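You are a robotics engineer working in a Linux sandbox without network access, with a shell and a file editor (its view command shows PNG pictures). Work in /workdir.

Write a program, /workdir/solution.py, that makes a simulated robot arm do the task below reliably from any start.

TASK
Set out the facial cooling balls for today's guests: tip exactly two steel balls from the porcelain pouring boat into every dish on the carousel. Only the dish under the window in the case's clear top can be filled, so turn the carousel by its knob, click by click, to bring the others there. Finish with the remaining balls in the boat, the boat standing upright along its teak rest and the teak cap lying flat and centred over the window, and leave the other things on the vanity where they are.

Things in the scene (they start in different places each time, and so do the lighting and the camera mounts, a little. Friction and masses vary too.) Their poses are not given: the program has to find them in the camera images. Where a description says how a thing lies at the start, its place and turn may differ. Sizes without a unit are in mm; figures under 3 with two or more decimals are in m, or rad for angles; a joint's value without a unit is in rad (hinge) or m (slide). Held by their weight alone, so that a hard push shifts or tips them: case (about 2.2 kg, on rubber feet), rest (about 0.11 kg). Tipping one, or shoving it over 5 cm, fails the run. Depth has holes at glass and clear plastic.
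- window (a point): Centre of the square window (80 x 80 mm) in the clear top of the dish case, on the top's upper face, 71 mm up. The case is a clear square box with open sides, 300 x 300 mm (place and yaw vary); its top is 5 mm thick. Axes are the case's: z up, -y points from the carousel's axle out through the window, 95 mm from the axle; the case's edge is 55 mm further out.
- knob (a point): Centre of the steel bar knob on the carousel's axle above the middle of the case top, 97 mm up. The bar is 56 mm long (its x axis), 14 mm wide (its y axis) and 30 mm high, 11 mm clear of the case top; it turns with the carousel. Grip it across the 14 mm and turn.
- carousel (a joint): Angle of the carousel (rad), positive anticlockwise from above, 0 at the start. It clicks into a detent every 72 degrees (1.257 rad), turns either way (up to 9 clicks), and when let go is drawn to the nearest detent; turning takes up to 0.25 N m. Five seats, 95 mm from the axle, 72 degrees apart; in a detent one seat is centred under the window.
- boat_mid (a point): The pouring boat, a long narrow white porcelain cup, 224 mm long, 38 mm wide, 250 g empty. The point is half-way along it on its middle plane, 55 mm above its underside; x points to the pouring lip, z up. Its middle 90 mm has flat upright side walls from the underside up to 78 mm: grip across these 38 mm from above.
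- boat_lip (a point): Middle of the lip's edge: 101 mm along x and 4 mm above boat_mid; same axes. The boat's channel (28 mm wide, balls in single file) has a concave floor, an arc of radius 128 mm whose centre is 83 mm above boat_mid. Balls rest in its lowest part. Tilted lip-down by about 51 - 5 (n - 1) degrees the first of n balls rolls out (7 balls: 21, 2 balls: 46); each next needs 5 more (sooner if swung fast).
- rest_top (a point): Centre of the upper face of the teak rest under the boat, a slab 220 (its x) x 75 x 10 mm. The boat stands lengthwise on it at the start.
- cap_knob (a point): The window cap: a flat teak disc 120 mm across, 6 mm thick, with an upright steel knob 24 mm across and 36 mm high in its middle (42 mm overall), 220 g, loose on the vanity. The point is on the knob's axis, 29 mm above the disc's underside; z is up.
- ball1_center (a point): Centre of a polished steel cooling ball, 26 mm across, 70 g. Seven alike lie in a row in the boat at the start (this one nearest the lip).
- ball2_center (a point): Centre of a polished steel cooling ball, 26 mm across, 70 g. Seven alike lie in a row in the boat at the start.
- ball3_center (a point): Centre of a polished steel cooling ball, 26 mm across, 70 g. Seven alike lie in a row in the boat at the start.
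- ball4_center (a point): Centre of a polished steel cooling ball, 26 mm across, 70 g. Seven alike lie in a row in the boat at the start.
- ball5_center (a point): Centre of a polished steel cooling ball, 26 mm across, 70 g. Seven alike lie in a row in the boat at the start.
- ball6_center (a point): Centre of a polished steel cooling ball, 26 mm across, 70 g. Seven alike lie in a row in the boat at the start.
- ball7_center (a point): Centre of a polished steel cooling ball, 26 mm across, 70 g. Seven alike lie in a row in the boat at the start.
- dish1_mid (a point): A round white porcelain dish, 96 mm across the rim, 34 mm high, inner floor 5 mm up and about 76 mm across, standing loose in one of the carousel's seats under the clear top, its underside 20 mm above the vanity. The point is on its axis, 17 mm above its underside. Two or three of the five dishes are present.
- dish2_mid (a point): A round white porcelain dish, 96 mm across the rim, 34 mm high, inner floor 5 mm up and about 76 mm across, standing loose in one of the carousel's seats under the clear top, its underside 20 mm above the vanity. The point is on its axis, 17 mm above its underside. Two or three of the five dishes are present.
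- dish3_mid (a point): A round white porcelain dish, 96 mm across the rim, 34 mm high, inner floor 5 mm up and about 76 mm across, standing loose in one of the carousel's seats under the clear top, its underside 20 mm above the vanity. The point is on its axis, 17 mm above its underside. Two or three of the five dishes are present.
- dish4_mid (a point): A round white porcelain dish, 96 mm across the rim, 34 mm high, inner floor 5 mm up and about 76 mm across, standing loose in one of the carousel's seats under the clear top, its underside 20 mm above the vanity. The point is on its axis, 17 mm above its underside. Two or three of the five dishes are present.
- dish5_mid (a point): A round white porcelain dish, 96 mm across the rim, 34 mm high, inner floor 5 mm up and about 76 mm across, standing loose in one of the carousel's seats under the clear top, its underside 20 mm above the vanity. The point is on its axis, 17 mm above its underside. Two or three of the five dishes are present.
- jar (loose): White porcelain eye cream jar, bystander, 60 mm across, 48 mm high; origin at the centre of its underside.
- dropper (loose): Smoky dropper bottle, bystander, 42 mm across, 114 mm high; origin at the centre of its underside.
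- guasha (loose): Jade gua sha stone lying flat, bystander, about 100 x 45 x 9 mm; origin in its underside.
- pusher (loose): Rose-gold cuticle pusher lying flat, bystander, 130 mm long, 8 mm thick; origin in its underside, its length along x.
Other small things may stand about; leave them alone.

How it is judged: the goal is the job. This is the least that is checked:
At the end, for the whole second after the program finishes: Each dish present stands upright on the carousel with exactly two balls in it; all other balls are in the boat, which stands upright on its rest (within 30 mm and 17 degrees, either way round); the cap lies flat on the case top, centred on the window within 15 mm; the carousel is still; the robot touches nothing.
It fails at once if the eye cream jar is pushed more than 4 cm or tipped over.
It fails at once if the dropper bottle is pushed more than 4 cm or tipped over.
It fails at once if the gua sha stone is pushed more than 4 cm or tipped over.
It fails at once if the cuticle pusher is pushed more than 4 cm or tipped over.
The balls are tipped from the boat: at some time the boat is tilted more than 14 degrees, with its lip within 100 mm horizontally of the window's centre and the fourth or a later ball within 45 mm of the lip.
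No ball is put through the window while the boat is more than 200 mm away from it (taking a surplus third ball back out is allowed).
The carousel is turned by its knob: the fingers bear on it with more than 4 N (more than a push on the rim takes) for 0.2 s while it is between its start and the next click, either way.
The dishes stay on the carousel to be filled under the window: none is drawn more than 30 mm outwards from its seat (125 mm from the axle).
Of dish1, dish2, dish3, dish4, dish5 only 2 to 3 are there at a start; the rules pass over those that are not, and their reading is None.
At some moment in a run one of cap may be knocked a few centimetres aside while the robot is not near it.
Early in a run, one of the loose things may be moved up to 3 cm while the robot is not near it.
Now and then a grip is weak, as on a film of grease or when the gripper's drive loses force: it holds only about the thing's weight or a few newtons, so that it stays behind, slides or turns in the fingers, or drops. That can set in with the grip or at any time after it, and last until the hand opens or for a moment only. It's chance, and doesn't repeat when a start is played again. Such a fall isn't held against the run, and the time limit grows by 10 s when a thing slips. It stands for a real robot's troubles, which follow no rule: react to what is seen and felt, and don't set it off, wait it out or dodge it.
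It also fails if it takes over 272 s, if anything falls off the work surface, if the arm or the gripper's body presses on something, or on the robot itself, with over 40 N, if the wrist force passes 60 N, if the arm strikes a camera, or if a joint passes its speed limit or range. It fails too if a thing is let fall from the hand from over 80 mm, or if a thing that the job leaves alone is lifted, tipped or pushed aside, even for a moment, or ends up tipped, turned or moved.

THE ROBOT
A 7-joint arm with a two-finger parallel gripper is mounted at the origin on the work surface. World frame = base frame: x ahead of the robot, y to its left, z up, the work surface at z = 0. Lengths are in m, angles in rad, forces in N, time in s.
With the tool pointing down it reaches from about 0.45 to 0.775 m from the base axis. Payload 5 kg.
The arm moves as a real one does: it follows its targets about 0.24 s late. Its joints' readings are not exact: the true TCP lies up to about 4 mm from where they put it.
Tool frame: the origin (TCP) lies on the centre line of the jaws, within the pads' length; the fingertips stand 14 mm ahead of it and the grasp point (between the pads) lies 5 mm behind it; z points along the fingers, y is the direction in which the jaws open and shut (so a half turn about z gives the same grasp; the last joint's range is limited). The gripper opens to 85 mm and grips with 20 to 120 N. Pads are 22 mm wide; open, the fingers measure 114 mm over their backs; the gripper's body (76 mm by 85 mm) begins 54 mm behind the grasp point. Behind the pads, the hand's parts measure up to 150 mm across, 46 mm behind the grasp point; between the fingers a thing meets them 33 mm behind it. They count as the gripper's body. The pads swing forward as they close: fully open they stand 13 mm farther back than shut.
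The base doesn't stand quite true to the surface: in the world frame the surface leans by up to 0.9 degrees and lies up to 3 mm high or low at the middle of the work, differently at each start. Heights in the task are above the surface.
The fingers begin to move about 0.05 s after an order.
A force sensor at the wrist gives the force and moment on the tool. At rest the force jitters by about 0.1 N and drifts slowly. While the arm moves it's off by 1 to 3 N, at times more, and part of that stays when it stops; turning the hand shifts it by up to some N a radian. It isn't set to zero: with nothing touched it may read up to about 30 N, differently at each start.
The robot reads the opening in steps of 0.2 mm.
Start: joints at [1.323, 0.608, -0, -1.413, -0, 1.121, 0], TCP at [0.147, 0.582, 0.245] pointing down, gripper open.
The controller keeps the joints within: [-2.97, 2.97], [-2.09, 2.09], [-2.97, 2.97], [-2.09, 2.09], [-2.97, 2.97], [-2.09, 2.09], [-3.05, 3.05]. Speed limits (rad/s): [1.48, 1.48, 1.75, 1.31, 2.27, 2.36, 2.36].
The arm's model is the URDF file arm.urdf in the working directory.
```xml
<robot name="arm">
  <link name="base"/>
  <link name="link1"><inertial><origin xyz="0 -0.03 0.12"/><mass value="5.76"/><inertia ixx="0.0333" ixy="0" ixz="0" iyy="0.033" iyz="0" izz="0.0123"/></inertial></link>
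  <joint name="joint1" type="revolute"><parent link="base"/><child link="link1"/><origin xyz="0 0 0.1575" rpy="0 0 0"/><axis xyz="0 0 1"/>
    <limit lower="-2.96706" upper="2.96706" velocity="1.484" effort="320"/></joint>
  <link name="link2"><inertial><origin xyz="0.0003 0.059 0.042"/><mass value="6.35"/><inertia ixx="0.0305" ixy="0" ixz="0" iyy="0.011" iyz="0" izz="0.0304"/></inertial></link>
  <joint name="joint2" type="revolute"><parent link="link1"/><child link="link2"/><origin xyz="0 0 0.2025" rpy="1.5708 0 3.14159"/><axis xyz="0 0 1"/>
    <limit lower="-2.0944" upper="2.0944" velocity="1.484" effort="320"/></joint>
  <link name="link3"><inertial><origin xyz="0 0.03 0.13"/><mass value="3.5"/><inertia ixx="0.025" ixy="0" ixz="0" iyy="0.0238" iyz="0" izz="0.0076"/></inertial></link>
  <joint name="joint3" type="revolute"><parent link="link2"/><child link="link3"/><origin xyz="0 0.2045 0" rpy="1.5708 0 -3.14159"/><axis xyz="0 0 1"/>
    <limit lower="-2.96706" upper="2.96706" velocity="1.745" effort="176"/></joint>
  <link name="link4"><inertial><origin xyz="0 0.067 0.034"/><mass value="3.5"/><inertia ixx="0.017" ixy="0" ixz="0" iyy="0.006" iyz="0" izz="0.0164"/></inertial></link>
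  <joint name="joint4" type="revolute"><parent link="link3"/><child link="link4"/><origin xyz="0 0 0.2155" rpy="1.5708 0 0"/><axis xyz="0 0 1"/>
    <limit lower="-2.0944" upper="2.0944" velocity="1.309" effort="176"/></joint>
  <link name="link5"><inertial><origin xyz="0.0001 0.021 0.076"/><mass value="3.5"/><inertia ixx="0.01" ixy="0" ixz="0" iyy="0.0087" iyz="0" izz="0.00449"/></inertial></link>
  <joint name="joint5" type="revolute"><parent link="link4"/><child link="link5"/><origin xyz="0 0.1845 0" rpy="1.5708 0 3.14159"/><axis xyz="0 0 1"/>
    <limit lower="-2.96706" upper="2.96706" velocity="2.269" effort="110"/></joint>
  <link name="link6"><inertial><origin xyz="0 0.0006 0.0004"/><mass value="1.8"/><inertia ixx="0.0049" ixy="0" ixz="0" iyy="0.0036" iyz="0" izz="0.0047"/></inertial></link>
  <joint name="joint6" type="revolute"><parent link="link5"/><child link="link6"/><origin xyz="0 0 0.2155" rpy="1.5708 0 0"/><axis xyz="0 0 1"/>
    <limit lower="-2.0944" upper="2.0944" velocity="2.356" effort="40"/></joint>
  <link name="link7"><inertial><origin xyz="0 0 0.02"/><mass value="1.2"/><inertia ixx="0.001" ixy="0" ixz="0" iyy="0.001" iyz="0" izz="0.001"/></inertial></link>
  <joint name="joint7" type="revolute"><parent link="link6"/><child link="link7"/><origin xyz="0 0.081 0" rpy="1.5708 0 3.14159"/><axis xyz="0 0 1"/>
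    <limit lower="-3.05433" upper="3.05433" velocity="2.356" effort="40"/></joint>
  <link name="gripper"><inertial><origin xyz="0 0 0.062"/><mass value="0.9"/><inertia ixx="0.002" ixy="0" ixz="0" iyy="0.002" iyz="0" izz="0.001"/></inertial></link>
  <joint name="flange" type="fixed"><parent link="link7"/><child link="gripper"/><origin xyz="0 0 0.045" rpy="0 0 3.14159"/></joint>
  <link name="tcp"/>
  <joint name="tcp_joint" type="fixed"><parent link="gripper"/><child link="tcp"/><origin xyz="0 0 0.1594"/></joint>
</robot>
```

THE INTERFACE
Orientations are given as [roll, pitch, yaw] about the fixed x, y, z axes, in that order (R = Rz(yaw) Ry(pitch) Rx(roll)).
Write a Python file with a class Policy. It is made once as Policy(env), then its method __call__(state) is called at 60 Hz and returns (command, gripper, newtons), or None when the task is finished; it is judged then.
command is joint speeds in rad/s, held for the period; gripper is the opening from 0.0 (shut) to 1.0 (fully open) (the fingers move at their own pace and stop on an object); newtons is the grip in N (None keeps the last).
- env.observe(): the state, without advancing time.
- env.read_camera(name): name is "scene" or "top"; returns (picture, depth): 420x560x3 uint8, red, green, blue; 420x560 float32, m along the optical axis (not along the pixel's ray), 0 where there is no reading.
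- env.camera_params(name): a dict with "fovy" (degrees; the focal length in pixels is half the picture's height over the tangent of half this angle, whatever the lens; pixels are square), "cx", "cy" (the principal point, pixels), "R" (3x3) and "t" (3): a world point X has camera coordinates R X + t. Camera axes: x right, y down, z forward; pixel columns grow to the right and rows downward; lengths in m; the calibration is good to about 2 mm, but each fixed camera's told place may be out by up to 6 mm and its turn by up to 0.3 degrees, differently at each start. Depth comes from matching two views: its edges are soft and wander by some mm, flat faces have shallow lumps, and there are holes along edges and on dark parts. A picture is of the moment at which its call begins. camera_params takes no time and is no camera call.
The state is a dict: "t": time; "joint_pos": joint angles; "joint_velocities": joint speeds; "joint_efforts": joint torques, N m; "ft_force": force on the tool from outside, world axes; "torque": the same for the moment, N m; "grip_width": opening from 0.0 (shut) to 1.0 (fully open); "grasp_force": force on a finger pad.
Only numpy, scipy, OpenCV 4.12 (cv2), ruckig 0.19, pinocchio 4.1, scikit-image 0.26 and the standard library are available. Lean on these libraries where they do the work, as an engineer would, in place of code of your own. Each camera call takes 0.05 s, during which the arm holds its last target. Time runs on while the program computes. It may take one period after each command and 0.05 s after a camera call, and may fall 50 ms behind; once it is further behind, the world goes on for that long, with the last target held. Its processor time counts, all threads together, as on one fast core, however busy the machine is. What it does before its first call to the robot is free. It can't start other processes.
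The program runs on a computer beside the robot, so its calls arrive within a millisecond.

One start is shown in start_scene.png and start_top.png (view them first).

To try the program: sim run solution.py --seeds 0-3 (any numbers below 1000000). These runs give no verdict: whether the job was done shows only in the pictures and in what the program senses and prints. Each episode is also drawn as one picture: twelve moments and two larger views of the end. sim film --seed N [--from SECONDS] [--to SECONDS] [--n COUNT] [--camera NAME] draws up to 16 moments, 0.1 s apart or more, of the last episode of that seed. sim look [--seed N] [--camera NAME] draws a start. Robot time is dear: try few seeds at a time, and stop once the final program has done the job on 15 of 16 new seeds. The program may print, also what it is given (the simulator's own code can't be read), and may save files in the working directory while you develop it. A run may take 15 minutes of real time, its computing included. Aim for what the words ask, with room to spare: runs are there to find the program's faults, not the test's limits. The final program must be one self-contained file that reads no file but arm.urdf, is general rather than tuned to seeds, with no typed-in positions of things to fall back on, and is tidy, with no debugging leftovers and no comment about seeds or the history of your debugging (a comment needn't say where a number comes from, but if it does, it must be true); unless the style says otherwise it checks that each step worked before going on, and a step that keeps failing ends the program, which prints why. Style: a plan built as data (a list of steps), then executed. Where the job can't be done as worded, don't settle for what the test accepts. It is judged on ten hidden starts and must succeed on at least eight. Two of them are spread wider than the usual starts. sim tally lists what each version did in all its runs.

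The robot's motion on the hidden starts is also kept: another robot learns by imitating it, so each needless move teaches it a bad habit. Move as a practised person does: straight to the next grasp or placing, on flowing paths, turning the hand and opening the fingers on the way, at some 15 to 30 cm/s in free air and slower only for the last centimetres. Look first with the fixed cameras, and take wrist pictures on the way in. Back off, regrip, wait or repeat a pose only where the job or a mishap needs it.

View /workdir/start_scene.png

View /workdir/start_top.png

```bash
cd /workdir; ls -la; sim --help; nproc; python -V; which python python3
```

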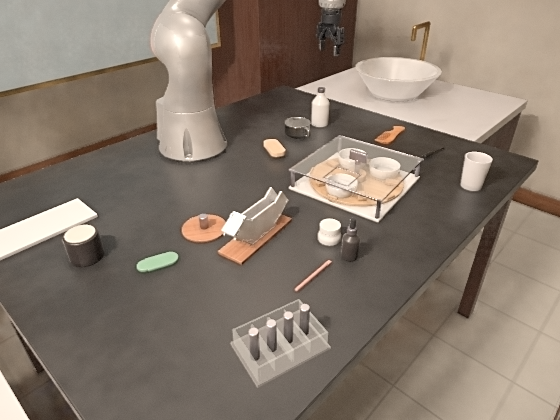

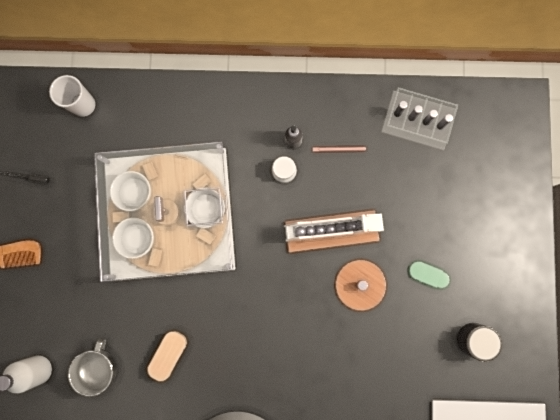

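```text
total 600
drwxr-xr-x  3 agent agent   4096 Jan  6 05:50 .
drwxr-xr-x 23 root  root    4096 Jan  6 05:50 ..
-rw-r--r--  1 agent agent   3293 Jan  1  1970 arm.urdf
drwxr-xr-x  2 agent agent   4096 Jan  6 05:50 pics
-rw-r--r--  1 agent agent 310517 Jan  1  1970 start_scene.png
-rw-r--r--  1 agent agent 285940 Jan  1  1970 start_top.png
usage: sim [-h] {run,look,film,tally} ...

positional arguments:
  {run,look,film,tally}

options:
  -h, --help            show this help message and exit
4
Python 3.13.15
/bin/python
/bin/python3
```

```bash
cd /workdir; for c in run look film tally; do sim $c --help; done; cat arm.urdf | head -5; ls pics; python -c "
import cv2
for n in ['scene','top']:
    im=cv2.imread(f'start_{n}.png');
    c=im[110:300,160:440] if n=='scene' else im[120:330,80:400]
    cv2.imwrite(f'/tmp/z_{n}.png',cv2.resize(c,None,fx=4.5,fy=4.5,interpolation=cv2.INTER_CUBIC))
"; pip list 2>/dev/null
```

View /tmp/z_scene.png

View /tmp/z_top.png

```text
usage: sim run [-h] [--seeds SEEDS] [--film] program

positional arguments:
  program

options:
  -h, --help     show this help message and exit
  --seeds SEEDS
  --film
usage: sim look [-h] [--seed SEED] [--camera CAMERA]

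options:
  -h, --help       show this help message and exit
  --seed SEED
  --camera CAMERA
usage: sim film [-h] [--seed SEED] [--from START] [--to STOP] [--n N]
                [--camera CAMERA]

options:
  -h, --help       show this help message and exit
  --seed SEED
  --from START
  --to STOP
  --n N
  --camera CAMERA
usage: sim tally [-h] [program]

positional arguments:
  program

options:
  -h, --help  show this help message and exit
<robot name="arm">
  <link name="base"/>
  <link name="link1"><inertial><origin xyz="0 -0.03 0.12"/><mass value="5.76"/><inertia ixx="0.0333" ixy="0" ixz="0" iyy="0.033" iyz="0" izz="0.0123"/></inertial></link>
  <joint name="joint1" type="revolute"><parent link="base"/><child link="link1"/><origin xyz="0 0 0.1575" rpy="0 0 0"/><axis xyz="0 0 1"/>
    <limit lower="-2.96706" upper="2.96706" velocity="1.484" effort="320"/></joint>
```

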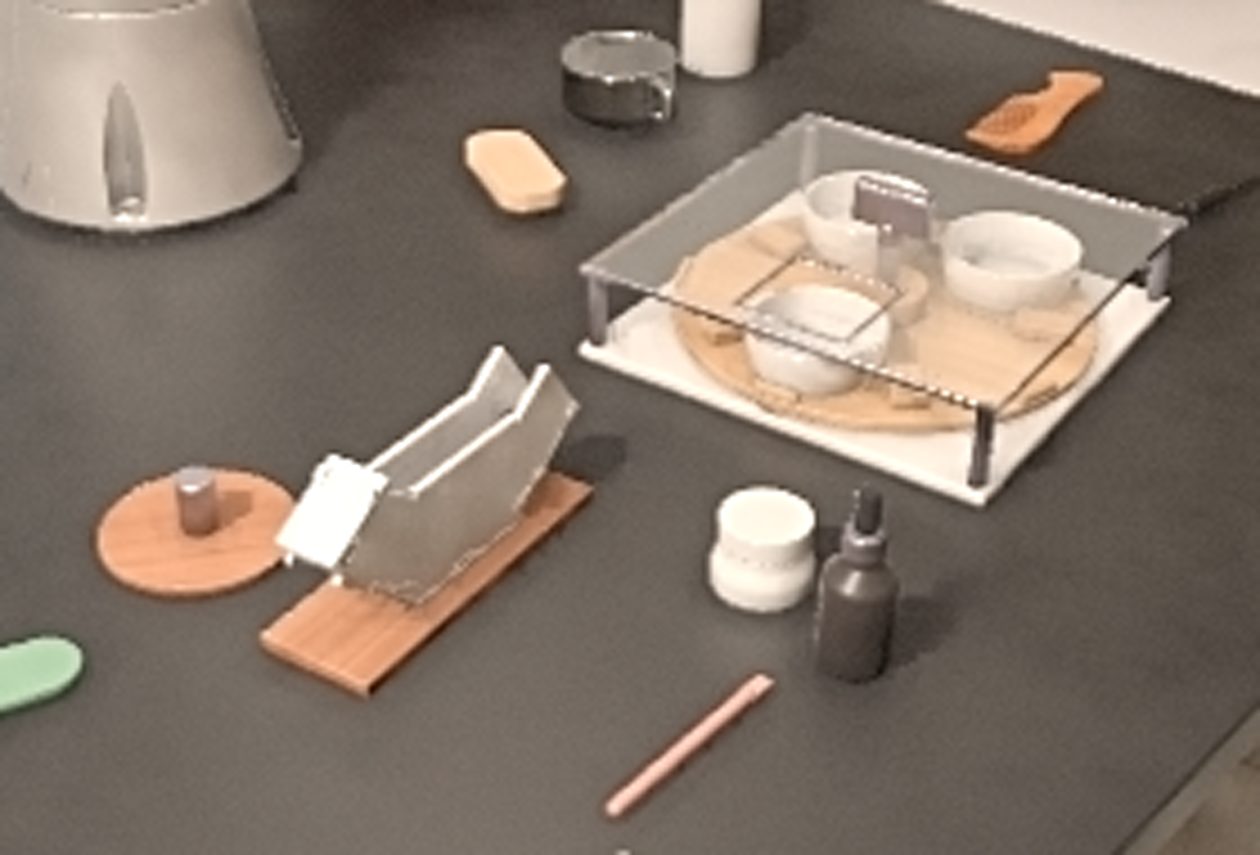

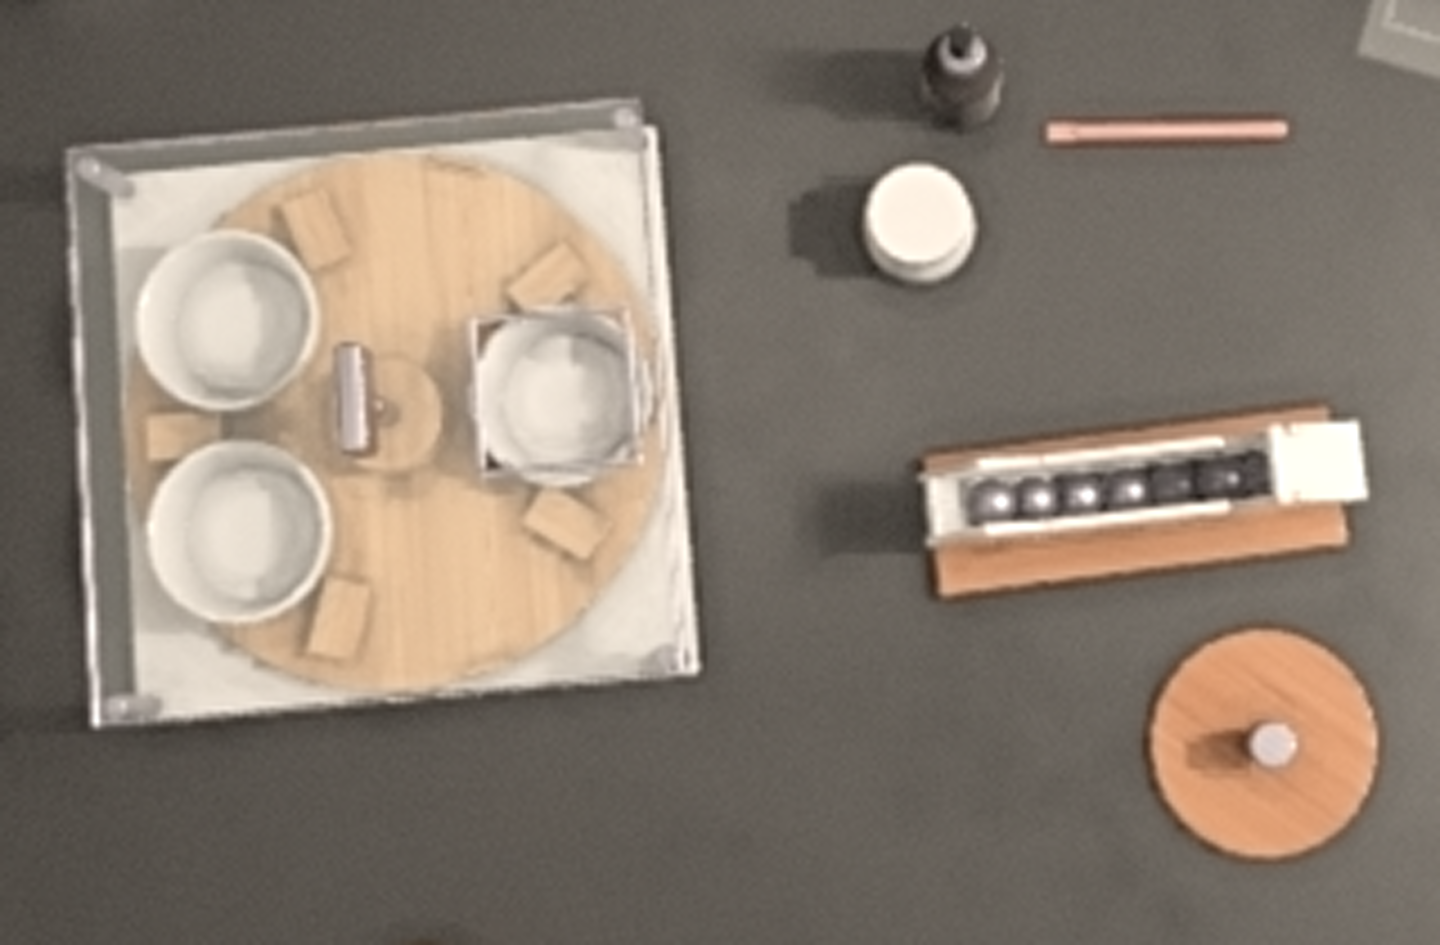

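```bash
cd /workdir; mkdir -p data; cat > probe.py <<'E'
import numpy as np, pickle, glob
class Policy:
    def __init__(s, env):
        d={}
        for n in ('top','scene'):
            d[n]=[env.read_camera(n) for _ in range(3)]
            d[n+'_p']=env.camera_params(n)
        d['state']=env.observe()
        import hashlib
        h=hashlib.md5(d['top'][0][0].tobytes()).hexdigest()[:6]
        pickle.dump(d,open(f'data/start_{h}.pkl','wb'))
        print(h,d['top_p'],d['scene_p'],d['state'])
    def __call__(s,st): return None
E
time sim run probe.py --seeds 0-3; ls data pics
```

```text
seed 0: ran (1.6 s)
  peaks (forces smoothed over 0.04 s; joint_speed as a share of its limit): {'wrist_N': 0.06, 'joint_speed': 0.0}
  printed:
    a08b9d {'fovy': 44.75405769917159, 'cx': 286.3628780189022, 'cy': 213.57103721284506, 'R': array([[-0.00733687, -0.99995292, -0.0063503 ],
           [-0.9930426 ,  0.00803225, -0.11748136],
           [ 0.11752684,  0.00544417, -0.99305478]]), 't': array([-0.12096528,  0.57809733,  1.16116976])} {'fovy': 52.14693715495359, 'cx': 281.31356529193346, 'cy': 201.6259360215992, 'R': array([[ 0.74662877,  0.66520195,  0.00720067],
           [ 0.36680325, -0.40262503, -0.83865873],
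           [-0.55497825,  0.62880796, -0.54460967]]), 't': array([-0.34424008, -0.1803372 ,  1.55466763])} {'t': 0.3, 'joint_pos': array([ 1.32300153e+00,  6.07800046e-01, -3.96799572e-06, -1.41318703e+00,
           -1.22964350e-05,  1.12059361e+00, -1.38653322e-05]), 'joint_velocities': array([ 7.47388588e-04, -2.29894827e-03, -5.05600539e-04,  1.06981351e-03,
            6.85744275e-05,  6.92229846e-04,  1.35093459e-03]), 'joint_efforts': array([-1.78354067e-01, -5.83905279e+01, -5.39143274e-01,  2.38895222e+01,
           -6.56392994e-01,  4.13245043e-04, -1.54352725e-02]), 'ft_force': array([  6.81393427,  13.36645832, -22.45984816]), 'torque': array([ 0.34439101, -0.42394424, -0.14315716]), 'grasp_force': 0.0, 'grip_width': 0.9995316159250585}
seed 1: ran (1.6 s)
  peaks (forces smoothed over 0.04 s; joint_speed as a share of its limit): {'wrist_N': 0.03, 'joint_speed': 0.0}
  printed:
    654c6f {'fovy': 44.75405769917159, 'cx': 286.3628780189022, 'cy': 213.57103721284506, 'R': array([[-2.00723833e-02, -9.99796129e-01, -2.19080728e-03],
           [-9.93204332e-01,  2.01912021e-02, -1.14618805e-01],
           [ 1.14639673e-01, -1.24753305e-04, -9.93407132e-01]]), 't': array([-0.09868745,  0.5757308 ,  1.18230244])} {'fovy': 52.14693715495359, 'cx': 281.31356529193346, 'cy': 201.6259360215992, 'R': array([[ 0.75593863,  0.65463976, -0.00189078],
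           [ 0.33483284, -0.38912349, -0.85817823],
           [-0.56253334,  0.64809698, -0.51334837]]), 't': array([-0.3560117 , -0.16352244,  1.55170682])} {'t': 0.3, 'joint_pos': array([ 1.32299087e+00,  6.07760416e-01,  1.30406377e-06, -1.41320519e+00,
           -2.22356778e-05,  1.12059775e+00,  2.49940862e-05]), 'joint_velocities': array([-7.77066700e-04,  2.42391962e-04, -1.24516055e-04, -5.13063821e-05,
            6.03919428e-04,  2.02260588e-03, -1.05584705e-03]), 'joint_efforts': array([-7.08428988e-01, -5.79866537e+01, -7.79150374e-01,  2.40310816e+01,
           -6.81963870e-01, -2.76570333e-02, -1.45812359e-03]), 'ft_force': array([  1.94743166, -12.69391379,  -5.76665339]), 'torque': array([-0.14716107,  0.03251344, -0.1300059 ]), 'grasp_force': 0.0, 'grip_width': 0.9995316159250585}
seed 2: ran (1.6 s)
  peaks (forces smoothed over 0.04 s; joint_speed as a share of its limit): {'wrist_N': 0.03, 'joint_speed': 0.0}
  printed:
    d0466a {'fovy': 44.75405769917159, 'cx': 286.3628780189022, 'cy': 213.57103721284506, 'R': array([[ 0.01447193, -0.99976337,  0.01624113],
           [-0.99204123, -0.01638821, -0.12484236],
           [ 0.12507898, -0.01430516, -0.99204365]]), 't': array([-0.13349665,  0.57709483,  1.17836722])} {'fovy': 52.14693715495359, 'cx': 281.31356529193346, 'cy': 201.6259360215992, 'R': array([[ 0.7434829 ,  0.66864872, -0.01191922],
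           [ 0.35610081, -0.41091542, -0.8392501 ],
           [-0.5660613 ,  0.61972366, -0.54361493]]), 't': array([-0.34067963, -0.19250261,  1.557159  ])} {'t': 0.3, 'joint_pos': array([ 1.32298287e+00,  6.07788432e-01,  7.17540634e-06, -1.41319170e+00,
           -5.49526280e-06,  1.12057448e+00,  1.20054129e-05]), 'joint_velocities': array([ 0.00024112,  0.00035978,  0.00113331,  0.00058514, -0.0001129 ,
            0.00068876, -0.0002966 ]), 'joint_efforts': array([-1.78096531e-02, -5.84903703e+01, -4.84494242e-01,  2.38102577e+01,
           -6.04612889e-01,  1.35804243e-02, -8.48058474e-03]), 'ft_force': array([ -0.44651469,  -4.98221179, -19.17792252]), 'torque': array([ 0.14682147,  0.27589023, -0.07617409]), 'grasp_force': 0.0, 'grip_width': 0.9995316159250585}
seed 3: ran (1.6 s)
  peaks (forces smoothed over 0.04 s; joint_speed as a share of its limit): {'wrist_N': 0.04, 'joint_speed': 0.0}
  printed:
    53a2f2 {'fovy': 44.75405769917159, 'cx': 286.3628780189022, 'cy': 213.57103721284506, 'R': array([[ 0.02348301, -0.99965311, -0.01192508],
           [-0.99397636, -0.02206906, -0.1073497 ],
           [ 0.10704928,  0.01437414, -0.99414981]]), 't': array([-0.11151456,  0.55291011,  1.18958551])} {'fovy': 52.14693715495359, 'cx': 281.31356529193346, 'cy': 201.6259360215992, 'R': array([[ 0.74306867,  0.66915789,  0.00875612],
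           [ 0.37602479, -0.40666314, -0.83260462],
           [-0.55358316,  0.62197492, -0.55379859]]), 't': array([-0.33951434, -0.20907561,  1.55919912])} {'t': 0.3, 'joint_pos': array([ 1.32299328e+00,  6.07813200e-01, -1.94487272e-05, -1.41319944e+00,
            2.46244351e-06,  1.12059234e+00, -4.96434983e-06]), 'joint_velocities': array([ 0.00063019,  0.00075691, -0.00138899, -0.00110278, -0.0019956 ,
           -0.00072627, -0.00043749]), 'joint_efforts': array([ 7.51981995e-01, -5.83874296e+01, -1.57403456e-01,  2.38662507e+01,
           -5.86993705e-01,  2.74657834e-02,  1.38924468e-02]), 'ft_force': array([ 6.24581256, -0.04785144,  0.46789877]), 'torque': array([ 0.01255857, -0.08177451, -0.05366406]), 'grasp_force': 0.0, 'grip_width': 0.9995316159250585}
4 run
data:
start_53a2f2.pkl
start_654c6f.pkl
start_a08b9d.pkl
start_d0466a.pkl

pics:

real	0m8.484s
user	0m0.033s
sys	0m0.017s
```

```bash
cd /workdir; sim run probe.py --seeds 4-19 | grep -A3 '^seed' | grep -oE '^seed [0-9]+|^    [0-9a-f]{6} ' | paste - - > /tmp/map; cat >> /tmp/map <<E
seed 0 a08b9d
seed 1 654c6f
seed 2 d0466a
seed 3 53a2f2
E
while read a n h; do mv data/start_$h.pkl data/s$n.pkl; done < /tmp/map; ls data
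cat > /tmp/m.py <<'E'
import pickle,cv2,numpy as np
for k,r in enumerate([range(0,9),range(9,18)]):
    ims=[pickle.load(open(f'data/s{i}.pkl','rb'))['top'][0][0][...,::-1] for i in r]
    cv2.imwrite(f'/tmp/m{k}.png',np.vstack([np.hstack(ims[i:i+3]) for i in (0,3,6)]))
E
python /tmp/m.py
```

View /tmp/m0.png

View /tmp/m1.png

```text
s0.pkl
s1.pkl
s10.pkl
s11.pkl
s12.pkl
s13.pkl
s14.pkl
s15.pkl
s16.pkl
s17.pkl
s18.pkl
s19.pkl
s2.pkl
s3.pkl
s4.pkl
s5.pkl
s6.pkl
s7.pkl
s8.pkl
s9.pkl
```

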